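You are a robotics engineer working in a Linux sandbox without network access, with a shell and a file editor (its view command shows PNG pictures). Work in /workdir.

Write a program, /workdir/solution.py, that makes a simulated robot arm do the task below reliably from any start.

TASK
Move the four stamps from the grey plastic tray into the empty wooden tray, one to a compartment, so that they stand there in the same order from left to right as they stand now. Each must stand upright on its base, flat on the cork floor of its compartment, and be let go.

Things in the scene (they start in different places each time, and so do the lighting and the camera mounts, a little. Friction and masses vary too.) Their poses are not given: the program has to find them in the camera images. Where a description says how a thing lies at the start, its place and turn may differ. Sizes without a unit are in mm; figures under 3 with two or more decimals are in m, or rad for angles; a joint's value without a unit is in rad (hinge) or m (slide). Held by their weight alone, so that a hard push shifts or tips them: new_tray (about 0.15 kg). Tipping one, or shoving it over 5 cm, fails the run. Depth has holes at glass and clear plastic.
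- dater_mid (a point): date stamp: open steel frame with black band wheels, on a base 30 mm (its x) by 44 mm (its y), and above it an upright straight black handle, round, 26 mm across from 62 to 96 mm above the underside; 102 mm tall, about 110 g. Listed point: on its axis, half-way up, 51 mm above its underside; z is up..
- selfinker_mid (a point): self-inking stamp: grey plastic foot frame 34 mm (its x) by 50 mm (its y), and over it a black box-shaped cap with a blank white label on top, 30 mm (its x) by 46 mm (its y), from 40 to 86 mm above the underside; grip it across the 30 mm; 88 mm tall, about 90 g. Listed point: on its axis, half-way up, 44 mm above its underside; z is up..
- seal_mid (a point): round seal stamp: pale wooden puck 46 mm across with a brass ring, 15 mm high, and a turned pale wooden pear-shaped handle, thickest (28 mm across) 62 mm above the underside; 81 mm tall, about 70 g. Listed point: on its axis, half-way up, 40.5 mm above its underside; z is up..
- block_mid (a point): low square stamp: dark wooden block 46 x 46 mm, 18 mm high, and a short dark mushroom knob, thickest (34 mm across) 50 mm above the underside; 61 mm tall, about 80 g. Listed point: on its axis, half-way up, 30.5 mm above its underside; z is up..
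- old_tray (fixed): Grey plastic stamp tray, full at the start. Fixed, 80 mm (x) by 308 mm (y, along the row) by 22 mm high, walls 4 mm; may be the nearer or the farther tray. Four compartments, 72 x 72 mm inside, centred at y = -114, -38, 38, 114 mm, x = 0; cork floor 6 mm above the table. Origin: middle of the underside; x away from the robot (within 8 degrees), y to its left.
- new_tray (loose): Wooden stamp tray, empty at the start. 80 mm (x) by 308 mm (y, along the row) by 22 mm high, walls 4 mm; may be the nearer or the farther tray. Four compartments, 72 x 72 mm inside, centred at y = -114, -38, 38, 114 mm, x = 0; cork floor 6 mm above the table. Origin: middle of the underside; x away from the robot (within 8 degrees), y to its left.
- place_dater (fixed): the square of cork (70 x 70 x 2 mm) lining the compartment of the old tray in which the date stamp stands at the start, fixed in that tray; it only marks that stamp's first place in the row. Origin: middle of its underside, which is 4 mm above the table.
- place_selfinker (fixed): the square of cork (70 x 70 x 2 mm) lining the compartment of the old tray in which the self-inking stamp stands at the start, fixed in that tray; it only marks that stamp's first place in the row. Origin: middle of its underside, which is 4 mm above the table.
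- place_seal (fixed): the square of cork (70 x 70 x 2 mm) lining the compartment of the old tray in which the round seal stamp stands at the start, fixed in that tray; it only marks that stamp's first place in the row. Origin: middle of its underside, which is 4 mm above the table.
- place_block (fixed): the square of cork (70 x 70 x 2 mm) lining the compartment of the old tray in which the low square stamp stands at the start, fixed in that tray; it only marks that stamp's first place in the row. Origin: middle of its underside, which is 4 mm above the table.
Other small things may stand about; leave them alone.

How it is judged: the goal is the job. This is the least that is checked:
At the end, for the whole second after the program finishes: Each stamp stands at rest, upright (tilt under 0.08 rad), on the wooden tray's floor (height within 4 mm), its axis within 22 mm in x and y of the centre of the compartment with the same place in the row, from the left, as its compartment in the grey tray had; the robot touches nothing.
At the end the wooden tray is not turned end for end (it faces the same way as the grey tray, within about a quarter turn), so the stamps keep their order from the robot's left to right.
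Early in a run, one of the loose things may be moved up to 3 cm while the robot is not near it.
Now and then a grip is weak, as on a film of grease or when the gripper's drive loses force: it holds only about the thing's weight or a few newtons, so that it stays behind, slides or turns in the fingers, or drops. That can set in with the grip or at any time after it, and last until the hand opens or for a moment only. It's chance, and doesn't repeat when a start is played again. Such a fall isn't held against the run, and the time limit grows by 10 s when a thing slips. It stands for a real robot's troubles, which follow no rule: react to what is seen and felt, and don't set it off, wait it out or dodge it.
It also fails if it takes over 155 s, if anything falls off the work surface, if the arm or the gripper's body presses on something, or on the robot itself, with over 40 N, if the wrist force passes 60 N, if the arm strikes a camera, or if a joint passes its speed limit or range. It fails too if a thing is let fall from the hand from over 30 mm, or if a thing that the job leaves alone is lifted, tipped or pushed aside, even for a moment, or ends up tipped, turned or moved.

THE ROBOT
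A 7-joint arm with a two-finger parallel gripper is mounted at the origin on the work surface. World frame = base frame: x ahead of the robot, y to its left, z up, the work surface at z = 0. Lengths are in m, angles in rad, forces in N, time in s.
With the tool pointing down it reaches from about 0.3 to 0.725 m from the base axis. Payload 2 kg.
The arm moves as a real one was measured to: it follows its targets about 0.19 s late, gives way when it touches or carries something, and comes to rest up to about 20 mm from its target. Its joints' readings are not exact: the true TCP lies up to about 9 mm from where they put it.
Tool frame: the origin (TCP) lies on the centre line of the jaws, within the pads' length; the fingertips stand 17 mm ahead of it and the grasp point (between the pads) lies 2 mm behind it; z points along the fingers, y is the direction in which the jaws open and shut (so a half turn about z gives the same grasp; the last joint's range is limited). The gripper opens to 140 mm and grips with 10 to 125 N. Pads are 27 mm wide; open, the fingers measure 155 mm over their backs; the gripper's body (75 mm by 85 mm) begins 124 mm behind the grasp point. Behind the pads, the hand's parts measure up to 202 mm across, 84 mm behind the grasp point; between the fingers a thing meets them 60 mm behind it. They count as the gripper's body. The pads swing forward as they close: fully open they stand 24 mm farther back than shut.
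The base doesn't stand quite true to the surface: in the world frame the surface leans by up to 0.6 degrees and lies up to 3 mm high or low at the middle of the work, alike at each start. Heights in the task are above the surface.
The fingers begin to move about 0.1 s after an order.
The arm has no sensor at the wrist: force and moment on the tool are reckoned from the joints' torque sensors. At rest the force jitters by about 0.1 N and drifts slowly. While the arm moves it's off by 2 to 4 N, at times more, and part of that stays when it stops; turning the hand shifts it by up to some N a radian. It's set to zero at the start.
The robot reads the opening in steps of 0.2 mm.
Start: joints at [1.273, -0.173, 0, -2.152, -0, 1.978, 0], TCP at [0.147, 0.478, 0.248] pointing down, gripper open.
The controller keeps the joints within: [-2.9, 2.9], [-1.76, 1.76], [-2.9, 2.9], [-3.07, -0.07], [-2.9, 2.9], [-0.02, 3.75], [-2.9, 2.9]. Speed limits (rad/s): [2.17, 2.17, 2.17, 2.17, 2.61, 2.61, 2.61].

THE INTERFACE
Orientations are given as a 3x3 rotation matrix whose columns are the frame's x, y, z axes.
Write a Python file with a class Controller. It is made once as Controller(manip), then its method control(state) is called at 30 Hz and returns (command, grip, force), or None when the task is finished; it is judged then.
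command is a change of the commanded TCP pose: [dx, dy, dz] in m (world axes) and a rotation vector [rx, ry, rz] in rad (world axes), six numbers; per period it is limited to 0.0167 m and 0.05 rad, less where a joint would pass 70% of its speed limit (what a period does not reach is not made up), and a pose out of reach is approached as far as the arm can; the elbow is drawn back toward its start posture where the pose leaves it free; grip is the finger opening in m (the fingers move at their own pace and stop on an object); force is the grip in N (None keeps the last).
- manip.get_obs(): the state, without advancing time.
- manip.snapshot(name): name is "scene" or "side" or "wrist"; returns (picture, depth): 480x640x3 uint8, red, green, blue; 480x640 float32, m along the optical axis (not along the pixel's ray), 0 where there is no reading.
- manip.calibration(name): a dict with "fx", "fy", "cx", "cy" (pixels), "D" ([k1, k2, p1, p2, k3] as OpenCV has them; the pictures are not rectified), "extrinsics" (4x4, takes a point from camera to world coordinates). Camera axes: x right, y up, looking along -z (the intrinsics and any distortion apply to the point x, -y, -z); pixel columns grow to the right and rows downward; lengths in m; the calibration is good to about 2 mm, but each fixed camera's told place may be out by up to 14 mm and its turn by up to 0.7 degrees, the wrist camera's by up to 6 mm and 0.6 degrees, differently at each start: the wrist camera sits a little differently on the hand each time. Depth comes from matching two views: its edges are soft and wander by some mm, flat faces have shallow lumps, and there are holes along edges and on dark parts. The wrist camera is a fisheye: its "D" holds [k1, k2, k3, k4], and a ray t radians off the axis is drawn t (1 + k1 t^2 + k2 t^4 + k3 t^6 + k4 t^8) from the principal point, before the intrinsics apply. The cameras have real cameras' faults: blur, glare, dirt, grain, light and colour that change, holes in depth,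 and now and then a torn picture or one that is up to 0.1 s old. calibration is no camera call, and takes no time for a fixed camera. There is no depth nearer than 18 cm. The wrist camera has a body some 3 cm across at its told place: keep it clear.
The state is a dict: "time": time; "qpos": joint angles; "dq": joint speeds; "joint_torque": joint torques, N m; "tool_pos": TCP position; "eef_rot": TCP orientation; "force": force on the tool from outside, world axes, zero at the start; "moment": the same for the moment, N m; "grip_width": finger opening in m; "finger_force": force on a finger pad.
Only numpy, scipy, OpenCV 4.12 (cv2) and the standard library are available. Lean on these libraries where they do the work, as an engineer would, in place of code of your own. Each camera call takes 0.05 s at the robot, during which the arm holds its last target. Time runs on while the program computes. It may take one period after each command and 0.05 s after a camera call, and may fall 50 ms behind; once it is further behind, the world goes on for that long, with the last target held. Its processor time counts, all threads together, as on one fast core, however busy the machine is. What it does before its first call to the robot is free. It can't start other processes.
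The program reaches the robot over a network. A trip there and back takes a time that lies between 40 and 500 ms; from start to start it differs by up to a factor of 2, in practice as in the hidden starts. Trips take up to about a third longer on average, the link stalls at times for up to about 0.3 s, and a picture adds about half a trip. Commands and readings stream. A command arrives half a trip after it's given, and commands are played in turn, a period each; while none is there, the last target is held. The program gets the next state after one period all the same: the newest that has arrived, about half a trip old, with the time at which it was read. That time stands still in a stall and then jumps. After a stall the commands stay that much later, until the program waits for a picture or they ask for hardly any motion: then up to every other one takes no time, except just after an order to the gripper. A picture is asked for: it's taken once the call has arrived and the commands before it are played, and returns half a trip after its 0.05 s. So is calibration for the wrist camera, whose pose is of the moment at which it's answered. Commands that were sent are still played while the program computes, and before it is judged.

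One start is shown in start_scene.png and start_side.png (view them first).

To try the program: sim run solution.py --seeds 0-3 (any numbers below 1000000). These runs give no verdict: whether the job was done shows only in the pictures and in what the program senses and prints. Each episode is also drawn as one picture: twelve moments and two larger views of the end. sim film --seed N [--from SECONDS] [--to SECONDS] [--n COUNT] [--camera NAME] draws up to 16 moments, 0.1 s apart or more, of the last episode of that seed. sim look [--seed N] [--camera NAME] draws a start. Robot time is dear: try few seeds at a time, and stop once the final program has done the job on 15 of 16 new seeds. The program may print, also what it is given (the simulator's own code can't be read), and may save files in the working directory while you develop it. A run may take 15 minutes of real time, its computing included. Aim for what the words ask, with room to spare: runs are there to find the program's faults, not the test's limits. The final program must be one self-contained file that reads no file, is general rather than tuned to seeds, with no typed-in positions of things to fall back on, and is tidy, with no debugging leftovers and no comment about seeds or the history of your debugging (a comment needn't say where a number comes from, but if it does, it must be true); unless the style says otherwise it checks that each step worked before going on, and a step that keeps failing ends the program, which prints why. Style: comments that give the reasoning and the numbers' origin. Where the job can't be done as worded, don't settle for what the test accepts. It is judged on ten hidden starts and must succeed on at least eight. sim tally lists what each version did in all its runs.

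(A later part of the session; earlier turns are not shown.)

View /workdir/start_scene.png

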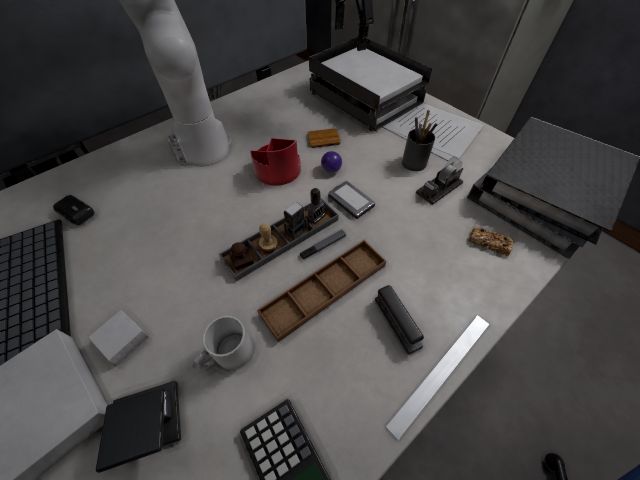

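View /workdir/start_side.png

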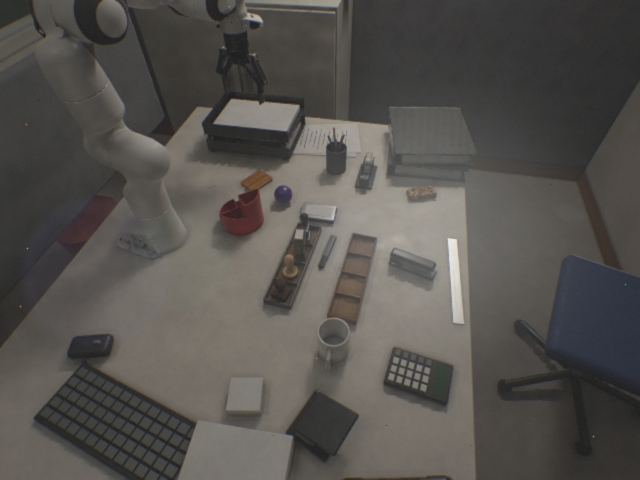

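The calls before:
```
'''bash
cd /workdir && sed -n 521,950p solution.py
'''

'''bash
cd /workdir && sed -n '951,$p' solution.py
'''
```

```text

    def in_camera(self, points):
        return into(self.camera, out_of(np.linalg.inv(self.level), points))

    def seen_through(self, points):
        """The share of the points that lie where the camera sees empty space."""
        local = self.in_camera(points)
        rows, columns = self.lens.pixels(local)
        # The nearest reading around each pixel, since edges wander by some mm.
        nearest = np.min([self.depth[np.clip(rows + i, 0, 479), np.clip(columns + j, 0, 639)]
                          for i, j in product((-2, 0, 2), repeat=2)], axis=0)
        return np.mean(nearest > -local[:, 2] + 8 * MM)


def mount_error(points, opening):
    """How far the pads are seen from where they are, from points in the tool frame.

    The camera looks along the pads' narrow sides: these give x, their outer edges give y, and
    their ends give z. The soft edge eats into the ends: the points' 97th percentile lies 8 mm
    ahead of the TCP at the ready opening, as found by touching a tray's floor. Returns None if
    the pads do not show well.
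    """
    points = points[(abs(points[:, 0] + PAD_HALF_WIDTH) < 0.012) & (abs(points[:, 2]) < 0.035)
                    & (abs(abs(points[:, 1]) - opening / 2) < 0.02)]
    if len(points) < 80:
        return None
    face = np.median(points[:, 0])
    sides = points[abs(points[:, 0] - face) < 1.2 * MM]
    if len(sides) < 50:
        return None
    end = np.percentile(sides[:, 2], 97)
    tips = sides[sides[:, 2] > end - 0.02, 1]
    error = np.array([face + PAD_HALF_WIDTH, np.percentile(tips, (3, 97)).mean(), end - 8 * MM])
    if min((tips > 0).sum(), (tips < 0).sum()) < 15 or abs(error).max() > 0.012:
        return None
    return error


# ---------------------------------------------------------------------------------- the arm

class Kinematics:
    """Predicts the joints' path, to rule out moves that the arm cannot make.

    The links are a Franka Panda's (published a, d, alpha), which fit this arm's readings.
    """
    LINKS = [(0, 0.333, 0), (0, 0, -1), (0, 0.316, 1), (0.0825, 0, 1), (-0.0825, 0.384, -1),
             (0, 0, 1), (0.088, 0, 1)]  # alpha in quarter turns
    # The task's limits less a margin, and tighter for two joints: the elbow is straight at -0.47,
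    # and joint 6 is kept from folding the hand and its camera back toward the forearm.
    LOW = np.array([-2.9, -1.76, -2.9, -3.07, -2.9, 0.6, -2.9]) + 0.1
    HIGH = np.array([2.9, 1.76, 2.9, -0.45, 2.9, 3.75, 2.9]) - 0.1

    def __init__(self, joints, tool):
        self.links = [pose(rotvec=(alpha * np.pi / 2, 0, 0)) @ pose((a, 0, d))
                      for a, d, alpha in self.LINKS]
        self.posture = np.array(joints)
        self.tool = np.linalg.inv(self.frames(joints)[-1]) @ tool

    def frames(self, joints):
        frames, frame = [], np.eye(4)
        for link, c, s in zip(self.links, np.cos(joints), np.sin(joints)):
            turn = np.array([[c, -s, 0, 0], [s, c, 0, 0], [0, 0, 1, 0], [0, 0, 0, 1]])
            frame = frame @ link @ turn
            frames.append(frame)
        return np.array(frames)

    @staticmethod
    def jacobian(frames, point):
        axes = frames[:, :3, 2]
        return np.c_[np.cross(axes, point - frames[:, :3, 3]), axes].T

    def follow(self, joints, poses):
        """The joints at each of the close-set poses, or None if they run into a limit."""
        path = []
        for goal in poses:
            for _ in range(2):
                frames = self.frames(joints)
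                tool = frames[-1] @ self.tool
                jacobian = self.jacobian(frames, tool[:3, 3])
                inverse = np.linalg.solve(jacobian @ jacobian.T + 1e-4 * np.eye(6), jacobian).T
                error = offset(goal, tool)
                # As the arm's controller does, draw the elbow back to the start posture.
                pull = 0.05 * (self.posture - joints)
                joints = joints + pull + inverse @ (error - jacobian @ pull)
            if (np.linalg.norm(error) > 0.03 or (joints < self.LOW).any()
                    or (joints > self.HIGH).any()):
                return None
            path.append(joints)
        return np.array(path)


class Arm:
    """Motions in world coordinates, written as generators that yield one command a period.

    The arm is soft, and its joints' friction leaves it up to 9 mm short, to one side or the other
    as they last turned. Feedback is slow to cross such a dead band, so the expected error is added
    to the command beforehand. The model is a spring at each joint and one at the flange. Its
    joint springs are assumed; the other figures are fitted to logged moves (the friction of joints
    1 and 3, which turn about nearly the same axis, only roughly).
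    """
    JOINT_SPRINGS = np.diag([40, 30, 50, 25, 35, 25, 10.0])        # N m/rad
    FLANGE_SPRINGS = np.diag([445, 445, 445, 17, 17, 17.0])        # N/m, N m/rad
    FRICTION = np.array([0.85, 1.0, 0.65, 0.95, 0.8, 0.75, 0.57])  # N m
    HAND_SAG, STAMP_WEIGHT = 2.5, 0.7                              # N
    FLANGE = np.array([0, 0, 0.107])  # in the last joint's frame, as published for the Panda
    LAG = 12  # periods from a command to its reading: the arm's 0.19 s, and the network

    def __init__(self, state):
        self.state = state
        self.goal = self.aim = self.sent = self.tool
        self.trim = np.zeros(6)      # feedback, for what the model misses
        self.sliding = np.zeros(7)   # from -1 to 1: the way in which each joint last turned
        self.opening = state["grip_width"]
        self.held_width = None
        self.kinematics = Kinematics(state["qpos"], self.tool)

    @property
    def tool(self):
        matrix = pose(self.state["tool_pos"])
        matrix[:3, :3] = self.state["eef_rot"]
        return matrix

    @property
    def speed(self):
        """The TCP's speed; the elbow alone keeps drifting for seconds after a move."""
        frames = self.kinematics.frames(self.state["qpos"])
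        jacobian = self.kinematics.jacobian(frames, self.state["tool_pos"])
        return np.linalg.norm(jacobian[:3] @ self.state["dq"])

    def lead(self, step):
        """How far the command must lead the aim, which has just moved by step."""
        frames = self.kinematics.frames(self.state["qpos"])
        at_tool = self.kinematics.jacobian(frames, self.state["tool_pos"])
        at_flange = self.kinematics.jacobian(frames, out_of(frames[-1], self.FLANGE))
        drift = self.state["dq"] * PERIOD
        turns = drift + np.linalg.pinv(at_tool, 0.01) @ (step - at_tool @ drift)
        # Friction is taken to reverse over 2 mrad, but in no less than 5 periods, or the jump
        # would run into the limit on the joints' speed.
        self.sliding = np.clip(self.sliding + np.clip(turns / 0.001, -0.4, 0.4), -1, 1)
        weight = self.HAND_SAG + self.STAMP_WEIGHT * bool(self.held_width)
        stiffness = self.JOINT_SPRINGS + at_flange.T @ self.FLANGE_SPRINGS @ at_flange
        torques = self.FRICTION * self.sliding + weight * at_tool[2]
        return at_tool @ np.linalg.solve(stiffness, torques)

    def tick(self):
        """Send one period's command, and check that what is held is still there."""
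        aim = displaced(self.goal, self.trim)
        command = offset(displaced(aim, self.lead(offset(aim, self.aim))), self.sent)
        command /= max(1, np.linalg.norm(command[:3]) / 0.016, np.linalg.norm(command[3:]) / 0.048)
        self.aim, self.sent = aim, displaced(self.sent, command)
        yield command, self.opening, GRIP_FORCE
        if self.held_width and self.state["grip_width"] < self.held_width / 2:
            self.held_width = None
            raise Dropped("it slipped out of the fingers")

    def move(self, end, speed=0.35, acceleration=1.2):
        """Move in a straight line on a smoothstep, whose peak speed is 1.5 times its mean."""
        start = self.goal
        change = offset(end, start)
        length, angle = np.linalg.norm(change[:3]), np.linalg.norm(change[3:])
        seconds = max(1.5 * length / speed, np.sqrt(6 * length / acceleration), 1.5 * angle / 1.2)
        path = self.kinematics.follow(self.state["qpos"], between(start, end, 0.05))
        if path is not None and len(path) > 2:
            # The controller loses motion above 70% of the joints' 2.17 rad/s; stay below that.
            seconds = max(seconds, 1.5 * abs(np.diff(path[1:], axis=0)).max() * len(path) / 1.3)
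        count = max(1, round(seconds / PERIOD))
        for share in np.arange(1, count + 1) / count:
            self.goal = displaced(start, change * share ** 2 * (3 - 2 * share))
            self.trim *= np.exp(-length / count / 0.1)  # a trim holds only near where it was found
            yield from self.tick()

    def rest(self):
        """Wait until the last command has taken effect and the TCP is slower than 8 mm/s."""
        for period in range(round(2.5 / PERIOD)):
            if period >= self.LAG and self.speed < 0.008:
                return
            yield from self.tick()

    def settle(self, tolerance):
        """Come to rest within tolerance of the goal, trimming the aim if need be.

        Height counts for less: the pads are long, and stamps are set down by feel.
        """
        for _ in range(3):
            yield from self.rest()
            miss = offset(self.goal, self.tool)
            if np.linalg.norm(miss[:3] * (1, 1, 0.4)) < tolerance:
                return
            if np.linalg.norm(miss[:3]) > 0.03:
                break
            for _ in range(5):
                self.trim += 0.8 * miss / 5
                yield from self.tick()
        yield from self.rest()
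        if np.linalg.norm(offset(self.goal, self.tool)[:3]) > tolerance + 3 * MM:
            raise StepFailed("the arm does not reach its goal")

    def lower_to_touch(self, expected):
        """Go straight down until something holds the arm up; expected is the z for that.

        The force reading is off by some N in motion, so a small rise only counts when the arm
        has also stopped. The arm yields 1 mm to about 0.6 N, so the overrun is harmless. In a
        weak grip the stamp slides up the pads unfelt, so going 22 mm past also ends the move.
        """
        unloaded = self.state["force"][2]
        readings, read_at = deque(maxlen=6), None
        lowest = expected - 0.022
        while self.goal[2, 3] > lowest:
            if self.state["time"] != read_at:  # in a stall the old reading is repeated
                read_at = self.state["time"]
                readings.append(self.tool[2, 3])
                stopped = (len(readings) == 6 and np.ptp(readings) < 0.5 * MM
                           and readings[-1] - self.goal[2, 3] > 8 * MM)
                load = self.state["force"][2] - unloaded
                if load > 9 or (load > 2.5 and stopped):
                    break
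            speed = np.clip(4 * (self.goal[2, 3] - expected), 0.018, 0.04)
            self.goal = raised(self.goal, -speed * PERIOD)
            yield from self.tick()
        # Take back the overrun; the joints have not turned, so neither has their friction. The
        # reading may be stale, so unless it showed a contact, stay below the expected height.
        level = self.tool[2, 3] if self.goal[2, 3] > lowest else min(self.tool[2, 3], expected)
        self.goal = raised(self.goal, max(level - 3 * MM - self.goal[2, 3], 0))
        self.aim = displaced(self.goal, self.trim)
        yield from self.rest()

    def set_fingers(self, opening):
        """Move the fingers at 80 mm/s, a third of their own pace, so that they do not knock."""
        for self.opening in np.linspace(self.opening, opening,
                                        2 + int(abs(opening - self.opening) / 0.08 / PERIOD)):
            yield from self.tick()

    def grip(self, width):
        """Close on a handle of that width; the soft pads read up to 3.5 mm less."""
        ready = self.opening
        yield from self.set_fingers(width - 4 * MM)
        self.opening = 0.0
        for period in range(round(1.5 / PERIOD)):
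            yield from self.tick()
            if period > 8 and self.state["finger_force"] > GRIP_FORCE / 2:
                break
        found, force = self.state["grip_width"], self.state["finger_force"]
        if abs(found - width) > 7 * MM or force < WEAK_FORCE:
            yield from self.release(ready)
            raise StepFailed(f"the grip was {found / MM:.0f} mm wide and had {force:.0f} N")
        self.held_width = found

    def release(self, opening):
        self.held_width = None
        self.opening = min(self.state["grip_width"], opening)
        yield from self.set_fingers(opening)
        for _ in range(round(1.5 / PERIOD)):
            if self.state["grip_width"] > opening - 8 * MM:
                return
            yield from self.tick()
        raise StepFailed("the fingers do not open")


# ---------------------------------------------------------------------------------- the job

class Controller:
    # Measured: right fits score about 0.7 to 0.95, and a wrong stamp or attitude mostly below 0.6.
    SURE_FIT, GOOD_FIT = 0.7, 0.6

    def __init__(self, manip):
        self.manip = manip
        self.stamps = make_stamps()
        self.arm = None
        self.lens = None       # of the wrist camera
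        self.mount = None      # the wrist camera's pose in the tool frame
        self.table = np.zeros(3)
        self.old_tray = self.new_tray = None
        self.clutter = None    # height map of everything but trays and stamps
        self.strays = np.zeros(MAP_SHAPE, np.float32)  # the same, of things that moved later
        self.rough_clutter = None  # the fixed camera's points of it, in the grey tray's frame
        self.bare = None       # map of where the table was seen to be bare
        self.job = self.run()

    def control(self, state):
        self.arm = self.arm or Arm(state)
        self.arm.state = state
        return next(self.job, None)

    def say(self, text):
        print(f"{self.arm.state['time']:5.1f} s  {text}")

    def run(self):
        try:
            yield from self.retry(self.find_trays)
            yield from self.retry(self.survey)
            # Begin at the end toward which the wooden tray is offset: the slanting carry then
            # passes over emptied compartments, and arrives over compartments not yet filled.
            waiting = sorted(self.stamps, key=lambda stamp: stamp.slot,
                             reverse=bool(self.new_tray[1, 3] < self.old_tray[1, 3]))
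            for _ in range(3):
                for stamp in waiting:
                    yield from self.bring_home(stamp)
                waiting = yield from self.retry(self.inspect)
                if not waiting:
                    self.say("done: all four stamps stand in the wooden tray")
                    return
            raise StepFailed(f"the {waiting[0].name} does not stay in place")
        except StepFailed as failure:
            self.say(f"giving up: {failure}")

    def retry(self, step):
        for tries_left in (2, 1, 0):
            try:
                return (yield from step())
            except StepFailed as failure:
                if not tries_left:
                    raise
                self.say(f"{failure}; trying again")

    # ------------------------------------------------------------------------------ moving

    def in_world(self, frame):
        return raised(frame, self.table @ (*frame[:2, 3], 1))

    def on_table(self, frame):
        return raised(frame, -self.table @ (*frame[:2, 3], 1))

    def move(self, tool, **limits):
        yield from self.arm.move(self.in_world(tool), **limits)

    def obstacles(self, without=None):
        """Height map of the clutter, the trays and the stamps, but for one."""
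        points = [out_of(tray, TRAY_RIM) for tray in (self.old_tray, self.new_tray)]
        points += [out_of(stamp.pose, stamp.surface) for stamp in self.stamps
                   if stamp is not without and stamp.pose is not None]
        return np.max([self.clutter, self.strays, height_map(np.vstack(points), 3 * MM)], axis=0)

    @staticmethod
    def crossing(start, end, body, heights, gap):
        """Raise start and end until the body, in the tool frame, passes gap over everything."""
        end = raised(end, start[2, 3] - end[2, 3])
        lift = gap - min(clearance(out_of(tool, body), heights) for tool in between(start, end))
        return raised(start, lift), raised(end, lift)

    def travel(self, end):
        """Take the empty hand up if need be, and over to end or to a safe height above it."""
        start = self.on_table(self.arm.goal)
        safe = self.crossing(start, end, hand_points(self.arm.opening), self.obstacles(), 0.015)[0]
        if start[2, 3] < safe[2, 3]:
            yield from self.move(safe)
        yield from self.move(raised(end, max(0, safe[2, 3] - end[2, 3])))

    # ------------------------------------------------------------------------------ seeing

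    def wrist_picture(self):
        """(depth, tool pose) with the arm at rest, as a picture may be 0.1 s old."""
        for _ in range(3):
            yield from self.arm.rest()
            _, depth = self.manip.snapshot("wrist")
            self.arm.state = self.manip.get_obs()
            if self.arm.speed < 0.012:
                return depth, self.arm.tool
        raise StepFailed("the arm does not hold still for a picture")

    def make_view(self, depth, tool):
        """Level a wrist picture, and take the table's height from it."""
        view = View(self.lens, depth, tool @ self.mount, tool, self.arm.state["grip_width"])
        self.table = view.plane
        return view

    def track_trays(self, view):
        """Measure the trays anew; one that hardly shows keeps its last pose."""
        if tilt(view.tool) < np.radians(150):
            # In a slanting view the false points behind a wall can pass for the wall itself, so
            # such a view may only nudge a tray.
            self.old_tray, self.new_tray = (refine_tray(view.points, tray, turn=False)
                                            for tray in (self.old_tray, self.new_tray))
            return
        old, new = (track_tray(view.points, tray) for tray in (self.old_tray, self.new_tray))
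        self.old_tray = self.old_tray if old is None else old
        self.new_tray = self.new_tray if new is None else new

    def look(self):
        view = self.make_view(*(yield from self.wrist_picture()))
        self.track_trays(view)
        return view

    def go_to_see(self, point, height, ahead=0.07):
        """Bring the camera over a point. It sits 83 mm to the right of the jaws, which hide what
        is under them, so the hand stops to the left of the point."""
        place = np.array([point[0], point[1] + ahead])
        place *= np.clip(np.linalg.norm(place), 0.36, 0.71) / np.linalg.norm(place)
        yield from self.travel(pose((*place, height)) @ HAND_DOWN)

    def loose_points(self, points, without=None):
        """The points that neither table, trays, clutter nor the stamps (but for one) explain."""
        points = points[points[:, 2] > 5 * MM]
        points = points[points[:, 2] > self.clutter[map_cells(points)] + 5 * MM]
        for tray in (self.old_tray, self.new_tray):
            points = points[tray_distance(into(tray, points)) > 4 * MM]
        for stamp in self.stamps:
            if stamp is not without and stamp.pose is not None:
                points = points[stamp.distance(into(stamp.pose, points))[0] > 6 * MM]
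        return points

    def find_trays(self):
        """Find both trays roughly, and the clutter around them, with a fixed camera."""
        # The wrist camera's told pose is of the moment, so ask for it while the arm stands still.
        if self.lens is None:
            calibration = self.manip.calibration("wrist")
            self.mount = np.linalg.inv(self.arm.tool) @ calibration["extrinsics"]
            self.lens = Lens(calibration)
        yield from self.arm.tick()
        for name in ("scene", "side"):
            calibration = self.manip.calibration(name)
            view = View(Lens(calibration), self.manip.snapshot(name)[1],
                        np.array(calibration["extrinsics"]), self.arm.tool, self.arm.opening)
            reach = np.linalg.norm(MAP_POINTS, axis=2)
            allowed = (reach > 0.3) & (reach < 0.75) & (MAP_POINTS[..., 0] > 0.25)
            first, _ = search_tray(view.points, allowed)
            allowed &= (abs(MAP_POINTS - first[:2, 3]) > 1.9 * TRAY_HALF).any(2)
            second, score = search_tray(view.points, allowed)
            if score > 0.25:
                break
        else:
            raise StepFailed("the fixed cameras do not show two trays")
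        # The grey tray is the one with things standing in it.
        tall = view.points[view.points[:, 2] > 2 * RIM]
        self.new_tray, self.old_tray = sorted(
            (refine_tray(view.points, tray) for tray in (first, second)),
            key=lambda tray: over_tray(tray, tall).sum())
        self.rough_clutter = into(self.old_tray, self.beside_trays(view.sure_points))
        self.clutter = height_map(view.sure_points, CLUTTER_MARGIN)

    def beside_trays(self, points):
```

```text
        points = points[points[:, 2] > 5 * MM]
        for tray in (self.old_tray, self.new_tray):
            points = points[~over_tray(tray, points, 0.01)]
        return points

    def survey(self):
        """Calibrate the wrist camera, map the clutter, and tell which stamp stands where."""
        self.arm.opening = READY_OPENING
        yield from self.go_to_see(0.7 * self.old_tray[:3, 3] + 0.3 * self.new_tray[:3, 3],
                                  SURVEY_HEIGHT, ahead=0.11)
        depth, tool = yield from self.wrist_picture()
        error = mount_error(out_of(self.mount, self.lens.cloud(depth)), READY_OPENING)
        if error is None:
            # The told mount is out by 8 mm at most, for which the open jaws still have room.
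            self.say("the pads do not show well, so the wrist camera's told place is used")
        else:
            self.mount = pose(-error) @ self.mount
        view = self.make_view(depth, tool)
        # The grey tray is fixed, so where it is now seen gives the fixed camera's error, which
        # the wooden tray and the clutter share.
        old_tray = track_tray(view.points, self.old_tray)
        if old_tray is None:
            raise StepFailed("the wrist camera does not see the grey tray")
        self.new_tray = old_tray @ np.linalg.inv(self.old_tray) @ self.new_tray
        self.old_tray = old_tray
        self.track_trays(view)
        self.clutter = height_map(np.vstack([out_of(self.old_tray, self.rough_clutter),
                                             self.beside_trays(view.sure_points)]), CLUTTER_MARGIN)
        # Glass leaves a hole in the depth, so only what was seen to be table counts as bare.
        table = view.points[abs(view.points[:, 2]) < 2 * MM]
        self.bare = height_map(table * (1, 1, 0) + (0, 0, 1), 6 * MM) > 0

        points = self.loose_points(view.points)
        fits = [[stamp.fit_standing(view, points, slot_pose(self.old_tray, slot))
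                 for slot in range(4)] for stamp in self.stamps]
        scores = np.array([[score for _, score in row] for row in fits])
        kinds, slots = linear_sum_assignment(scores, maximize=True)
        if scores[kinds, slots].min() < 0.8 * self.GOOD_FIT:
            raise StepFailed("the four stamps are not recognised in the grey tray")
        for stamp, row, slot in zip(self.stamps, fits, slots):
            stamp.slot, stamp.pose = slot, row[slot][0]
        self.say("from the left: " + ", ".join(self.stamps[k].name for k in np.argsort(slots)))

    def recognise(self, stamp, view):
        """Update the stamp's pose from a view; False if the view does not show it."""
        points = self.loose_points(view.points, without=stamp)
        tray, slot = min(product((self.old_tray, self.new_tray), range(4)), key=lambda place:
                         np.linalg.norm(slot_pose(*place)[:2, 3] - stamp.pose[:2, 3]))
        found, score = stamp.fit_standing(view, points, slot_pose(tray, slot))
        near = points[np.linalg.norm(points[:, :2] - stamp.pose[:2, 3], axis=1) < 0.2]
        if score < self.SURE_FIT or tilt(found) > 0.06:
            # It is leaning, lying or elsewhere, and perhaps not the only thing that has moved.
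            for cluster in islice(clusters(near, 0.7 * stamp.height), 3):
                other, other_score = stamp.fit_anyhow(view, cluster)
                if other_score > score:
                    found, score = other, other_score
                if score > self.SURE_FIT:
                    break
            if score > self.GOOD_FIT and tilt(found) < LEANING:
                upright = pose(found[:3, 3], (0, 0, yaw(found)))
                found = stamp.fit_standing(view, points, upright)[0]
        if found is None or score < self.GOOD_FIT:
            return False
        stamp.pose = found
        return True

    def note_strays(self, view):
        """Map what has moved since the survey, so that the hand keeps clear of that as well."""
        points = self.loose_points(view.sure_points)
        neighbours = cKDTree(points).query_ball_point(points, 6 * MM, return_length=True)
        self.strays = height_map(points[neighbours >= 12], CLUTTER_MARGIN)  # specks are noise

    def find(self, stamp):
        """Look for the stamp where it should be, then around there, until it is seen from above."""
        centre = out_of(stamp.pose, stamp.grip_point)
        for shift in ((0, 0), (0, 0.06), (0.07, -0.04), (-0.07, -0.04), (0, 0.16)):
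            target = centre[:2] + shift
            for _ in range(2):
                yield from self.go_to_see(target, LOOK_HEIGHT)
                view = yield from self.retry(self.look)
                if not self.recognise(stamp, view):
                    break
                seen = out_of(stamp.pose, stamp.grip_point)[:2]
                if np.linalg.norm(seen - target) < 0.08:
                    self.note_strays(view)
                    return
                target = seen
        raise StepFailed(f"the {stamp.name} cannot be found")

    def is_home(self, stamp):
        """Flat on the floor and within 12 mm of the middle: about half of what the task allows."""
        local = np.linalg.inv(slot_pose(self.new_tray, stamp.slot)) @ stamp.pose
        return abs(local[:2, 3]).max() < 0.012 and abs(local[2, 3]) < 0.004 and tilt(local) < 0.08

    def inspect(self):
        """Look over the whole wooden tray; returns the stamps that are not as they should be."""
        yield from self.go_to_see(self.new_tray[:3, 3], SURVEY_HEIGHT, ahead=0.11)
        view = yield from self.look()
        wrong = []
        for stamp in self.stamps:
            if not (self.recognise(stamp, view) and self.is_home(stamp)):
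                yield from self.find(stamp)  # a close look decides
                if not self.is_home(stamp):
                    wrong.append(stamp)
        return wrong

    # ------------------------------------------------------------------------------ planning

    @staticmethod
    def grips(hold, lying_at, heights, pitches):
        """Yield the grips for which there is room, plainest first.

        The pitch is the angle between the hand and the stamp's axis. A standing stamp is taken
        along its axis. A lying one needs a quarter turn, which is shared out: the hand leans one
        way to take it and the other way to stand it up.
        """
        options = []
        for turn, pitch, side in product(range(0, 360, 15 if hold.round else 90),
                                         np.radians(pitches), (1, -1)):
            tool = (lying_at @ pose(hold.point, (0, 0, np.radians(turn))) @ HAND_DOWN
                    @ pose(rotvec=(0, side * pitch, 0)))
            lean, slope = np.pi - tilt(tool), abs(tool[2, 1])
            if lean > np.radians(65) or slope > 0.45 or (pitch == 0 and side < 0):
                continue
            width = hold.widths[turn // 90 % 2]
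            twist = np.linalg.norm(offset(tool, HAND_DOWN)[3:])
            # Prefer a hand that is upright, little turned and square to the stamp, with level
            # jaws across the narrow side.
            cost = (lean ** 2 + (pitch - min(np.radians(pitches))) ** 2 + 4 * slope ** 2
                    + 0.05 * twist + 0.03 * (turn % 90 > 0) + 20 * (width - hold.widths[0]))
            options.append((cost, tool, width))
        for _, tool, width in sorted(options, key=lambda option: option[0]):
            # Where it is tight, open less, and take the handle up to 9 mm nearer the base and
            # 11 mm off the middle of the 27 mm pads.
            for room, lower in product((0.026, 0.016), (0, 0.009)):
                shifted = pose(-lower * lying_at[:3, 2]) @ tool
                lift = 3 * MM - clearance(out_of(shifted, hand_points(width + room)), heights)
                if lift < 0.011:
                    yield Grip(raised(shifted, max(lift, 0)), width, width + room)
                    break

    def reachable(self, joints, waypoints, heights):
        """The joints at the end of the straight moves, or None if the arm cannot make them."""
        poses = [self.in_world(tool) for start, end in zip(waypoints, waypoints[1:])
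                 for tool in between(start, end, 0.05, 0.2)]
        path = self.arm.kinematics.follow(joints, poses)
        if path is None:
            return None
        # The wrist's housing, some 7 cm in radius, must clear the things and the robot's base.
        wrist = self.arm.kinematics.frames(path[-1])[4, :3, 3]
        housing = wrist + np.array(list(product((-0.06, 0, 0.06), (-0.06, 0, 0.06), (-0.08,))))
        if np.linalg.norm(wrist[:2]) < 0.22 or clearance(housing, heights) < 0:
            return None
        return path[-1]

    def first_route(self, stamp, start, joints, held, opening, heights, places, spare=6 * MM):
        """The first of the places to which the stamp, at held in the tool frame, can be taken from
        the tool pose start, and from which the hand can come back; None if there is none.

        spare is extra room all round the hand: a leaning hand grips up to 6 mm off its plan.
        """
        hand = hand_points(opening)
        body = np.vstack([hand, out_of(held, stamp.surface[:300])])
        # On the bare table the pads may touch down a little before a lying stamp does.
        ground = np.where(heights < SPECKS, np.float32(-0.012), heights + np.float32(spare))
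        ground = spread(ground, spare)
        for place in places:
            tool = self.target(place) @ np.linalg.inv(held)
            if clearance(out_of(tool, hand), ground) < 0 or self.beyond_reach(tool):
                continue
            up, over = self.crossing(start, tool, body, heights, CARRY_GAP)
            there = self.reachable(joints, [start, up, over, tool], heights)
            back = [tool, over, pose(over[:3, 3]) @ HAND_DOWN]
            if there is not None and self.reachable(there, back, heights) is not None:
                return place
        return None

    @staticmethod
    def beyond_reach(tool):
        """A quick test before the costly one: the arm's last joint, 0.334 m behind the TCP, is
        never more than 0.81 m from the shoulder, which is 0.333 m up."""
        return np.linalg.norm(out_of(tool, np.array([0, 0, -0.334])) - (0, 0, 0.333)) > 0.81

    def target(self, place):
        """A place's pose as now known; the trays are measured anew in each picture."""
        return place.pose if place.tray is None else getattr(self, place.tray) @ place.pose

    def standing_places(self, stamp, held, heights, tray):
        """Ways to stand the stamp in its own compartment, or in any free one of the grey tray."""
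        # Square to the tray leaves the most room, except for the seal, which is round.
        turns = np.radians(np.arange(0, 360, 30 if stamp.body.round else 90))
        places = [Place(tray, slot_pose(np.eye(4), slot) @ pose(rotvec=(0, 0, turn)))
                  for slot in ([stamp.slot] if tray == "new_tray" else range(4)) for turn in turns]
        places = [place for place in places
                  if clearance(out_of(self.target(place), stamp.surface), heights) > FLOOR - SPECKS]
        return sorted(places, key=lambda place: np.linalg.norm(
            offset(self.target(place) @ np.linalg.inv(held), HAND_DOWN)[3:]))

    def lying_places(self, stamp, heights):
        """Yield bare spots on which to lay the stamp so that a leaning hand can take it next."""
        free = ndimage.distance_transform_edt(self.bare & (heights < SPECKS)) * MAP_CELL
        spots = MAP_POINTS[::8, ::8][free[::8, ::8] > 0.04]
        spots = spots[(np.linalg.norm(spots, axis=1) > 0.4) & (np.linalg.norm(spots, axis=1) < 0.7)]
        # A toppled stamp is laid as it would come to rest, on its body and its handle.
        hanging = stamp.pose
        if tilt(hanging) > np.pi / 4:
            droop = ((stamp.body.widths[0] - stamp.handle.widths[0]) / 2
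                     / (stamp.handle.point - stamp.body.point)[2])
            axis = np.cross(hanging[:3, 2], (0, 0, 1)) / max(np.sin(tilt(hanging)), 0.1)
            hanging = pose(rotvec=axis * (tilt(hanging) - np.pi / 2 - max(droop, 0))) @ hanging
        middle = out_of(hanging, np.array([0, 0, stamp.height / 2]))
        pointing = np.arctan2(hanging[1, 2], hanging[0, 2])
        options = []
        for spot, away in product(spots, np.radians((0, 45, -45, 90, -90))):
            # Its top is turned toward the robot or to one side, since the hand must lean that way.
            turn = np.arctan2(-spot[1], -spot[0]) + away - pointing
            options.append((np.linalg.norm(spot - middle[:2]) + 0.05 * abs(away), spot, turn))
        for _, spot, turn in sorted(options, key=lambda option: option[0])[:100]:
            laid = pose((*spot, 0), (0, 0, turn)) @ pose(-middle) @ hanging
            laid = raised(laid, -out_of(laid, stamp.surface)[:, 2].min())
            if (free[map_cells(out_of(laid, stamp.surface))].min() > 0.012
                    and self.plan_standing(stamp, laid, heights, (50, 62, 72), tries=2)):
                yield Place(None, laid)

    def reachable_grips(self, hold, lying_at, heights, pitches):
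        """Yield (grip, the joints at it) for the grips to which the arm can come down."""
        here = self.on_table(self.arm.goal)
        for grip in self.grips(hold, lying_at, heights, pitches):
            if not self.beyond_reach(grip.tool):
                above = raised(grip.tool, here[2, 3] - grip.tool[2, 3])
                joints = self.reachable(self.arm.state["qpos"], [here, above, grip.tool], heights)
                if joints is not None:
                    yield grip, joints

    def plan_standing(self, stamp, lying_at, heights, pitches, tries):
        """(grip, place) to stand the stamp up: in its own compartment or, if the leaning hand has
        no room or reach there, in the grey tray for now. None if there is no way."""
        grips = tee(islice(self.reachable_grips(stamp.handle, lying_at, heights, pitches), tries))
        for tray, candidates in zip(("new_tray", "old_tray"), grips):
            for grip, joints in candidates:
                held = np.linalg.inv(grip.tool) @ lying_at
                place = self.first_route(stamp, grip.tool, joints, held, grip.opening, heights,
                                         self.standing_places(stamp, held, heights, tray))
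                if place:
                    return grip, place
        return None

    def plan(self, stamp, heights):
        """(grip, place): stand the stamp up if possible, or else move it out into the open."""
        plan = self.plan_standing(stamp, stamp.pose, heights, (0, 20, 35, 50, 62, 72), tries=10)
        if plan:
            return plan
        # With the hand about upright; by the body if the handle is sunk between walls.
        pitches = np.degrees(tilt(stamp.pose)) + np.array([0, 15])
        for hold in (stamp.handle, stamp.body):
            grips = self.reachable_grips(hold, stamp.pose, heights, pitches)
            for grip, joints in islice(grips, 2):
                held = np.linalg.inv(grip.tool) @ stamp.pose
                place = self.first_route(stamp, grip.tool, joints, held, grip.opening, heights,
                                         self.lying_places(stamp, heights))
                if place:
                    return grip, place
        raise StepFailed("there is no way to grip it and stand it up")

    # ------------------------------------------------------------------------------ handling

    def bring_home(self, stamp):
        """Look and transfer in turn, until a look shows the stamp in its compartment."""
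        while True:
            yield from self.find(stamp)
            if self.is_home(stamp):
                miss = into(slot_pose(self.new_tray, stamp.slot), stamp.pose[:3, 3]) / MM
                self.say(f"{stamp.name}: in place, {miss[0]:.0f}, {miss[1]:.0f} mm off the middle")
                return
            stamp.attempts += 1
            if stamp.attempts > ATTEMPTS:
                raise StepFailed(f"the {stamp.name} is not in place after {ATTEMPTS} attempts")
            try:
                yield from self.transfer(stamp)
            except (StepFailed, Dropped) as failure:
                if self.arm.held_width:  # letting go here would drop it
                    raise StepFailed(f"{stamp.name}: {failure}") from None
                self.say(f"{stamp.name}: {failure}")
            yield from self.withdraw()

    def transfer(self, stamp):
        """One grip and one carry."""
        heights = self.obstacles(without=stamp)
        grip, place = self.plan(stamp, heights)
        self.arm.opening = grip.opening
        here = self.on_table(self.arm.goal)
        yield from self.travel(raised(grip.tool, here[2, 3] - grip.tool[2, 3]))
        yield from self.move(grip.tool, speed=0.15)
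        yield from self.arm.settle(2.5 * MM)
        yield from self.arm.grip(grip.width)
        held = np.linalg.inv(self.on_table(self.arm.tool)) @ stamp.pose
        held[1, 3] -= out_of(held, stamp.grip_point)[1]  # the jaws have centred it
        try:
            yield from self.carry(stamp, held, place, grip.opening, heights)
        except Dropped:
            # Look for it under the place where the hand was when the fingers were felt to shut.
            stamp.pose = pose((*(self.arm.tool @ held)[:2, 3], FLOOR))
            raise

    def carry(self, stamp, held, planned, opening, heights):
        """Lift the gripped stamp, take it to its place, and set it down there."""
        tool = self.on_table(self.arm.goal)
        gap = clearance(out_of(tool @ held, stamp.surface), np.maximum(heights, RIM))
        yield from self.move(raised(tool, CARRY_GAP - gap), speed=0.12)
        held, slide, _ = yield from self.check_hold(stamp, held)

        # A standing stamp is put back for a fresh grip rather than carried in a failing one.
        # With a sound grip the stamp is seen up to about 5 mm from where it is expected.
        failing = slide > 7 * MM or self.arm.state["finger_force"] < WEAK_FORCE
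        put_back = []
        if failing and tilt(stamp.pose) < 0.06:
            self.say(f"{stamp.name}: the grip is failing, so it is put back")
            put_back = [Place(None, stamp.pose)]

        for attempt in range(4):
            # It may hang otherwise than planned, so the route is chosen for how it hangs now.
            # After two failures it goes back to the grey tray, to start afresh from there.
            here = self.on_table(self.arm.goal)
            places = self.standing_places(stamp, held, heights, "old_tray")
            if attempt < 2:
                places = (put_back + self.standing_places(stamp, held, heights, "new_tray")
                          + [planned] + places)
            place = self.first_route(stamp, here, self.arm.state["qpos"], held, opening, heights,
                                     places, spare=0)
            if place is None:
                below = raised(here @ held, -clearance(out_of(here @ held, stamp.surface), heights))
                yield from self.set_down(stamp, below, held, opening)
                raise StepFailed("it cannot be carried as it hangs, so it was put down")

            hover = raised(self.target(place), RIM - FLOOR + CARRY_GAP) @ np.linalg.inv(held)
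            body = np.vstack([hand_points(self.arm.held_width), out_of(held, stamp.surface[:300])])
            up, over = self.crossing(here, hover, body, heights, CARRY_GAP)
            if up[2, 3] > here[2, 3] + 5 * MM:
                yield from self.move(up)
            yield from self.move(over, speed=0.2, acceleration=0.6)
            yield from self.move(hover, speed=0.15)
            held, _, swing = yield from self.check_hold(stamp, held)
            if swing > LEANING:
                self.say(f"{stamp.name}: it has turned in the fingers")
            elif (yield from self.set_down(stamp, self.target(place), held, opening,
                                           insist=place.tray is not None)):
                return
            else:
                self.say(f"{stamp.name}: it touched before it was down")
        raise StepFailed("it will not go down into a compartment")

    def check_hold(self, stamp, held):
        """See the stamp in the hand: its pose in the tool frame, and how far it slid and swung."""
        view = yield from self.retry(self.look)
        yield from self.arm.tick()  # notices if it has just dropped
        expected = view.tool @ held
        found, score = stamp.fit_held(view, self.loose_points(view.points, without=stamp), expected)
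        if score < self.SURE_FIT:
            return held, 0.0, 0.0  # the touch and the look afterwards will tell
        swing = tilt(np.linalg.inv(expected) @ found)
        slide = np.linalg.norm(found[:3, 3] - expected[:3, 3])
        if swing < 0.1:
            # Seen from above, the base's place is surer than a slight tilt.
            found[:3, :3] = expected[:3, :3]
        return np.linalg.inv(view.tool) @ found, slide, swing

    def set_down(self, stamp, target, held, opening, insist=False):
        """Lower the stamp by feel onto the pose target, and let go.

        With insist, it is kept and False is returned if it touches well above the floor, as it
        would on a wall, 16 mm up.
        """
        tool = target @ np.linalg.inv(held)
        # Line up just over the walls; from there on the joints keep their direction, so friction
        # does not pull the hand aside again.
        yield from self.move(raised(tool, RIM - FLOOR + 6 * MM), speed=0.1)
        yield from self.arm.settle(2.5 * MM)
        expected = self.in_world(tool)[2, 3]
        yield from self.arm.lower_to_touch(expected)
        if insist and self.arm.tool[2, 3] > expected + 8 * MM:
            return False
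        stamp.pose = self.on_table(self.arm.tool) @ held
        yield from self.arm.release(opening)
        return True

    def withdraw(self):
        """Take the empty hand straight up, clear of the stamp however that has come to rest."""
        here = self.on_table(self.arm.goal)
        yield from self.move(raised(here, max(LOOK_HEIGHT - here[2, 3], 0)), speed=0.2)
        self.arm.opening = READY_OPENING
```

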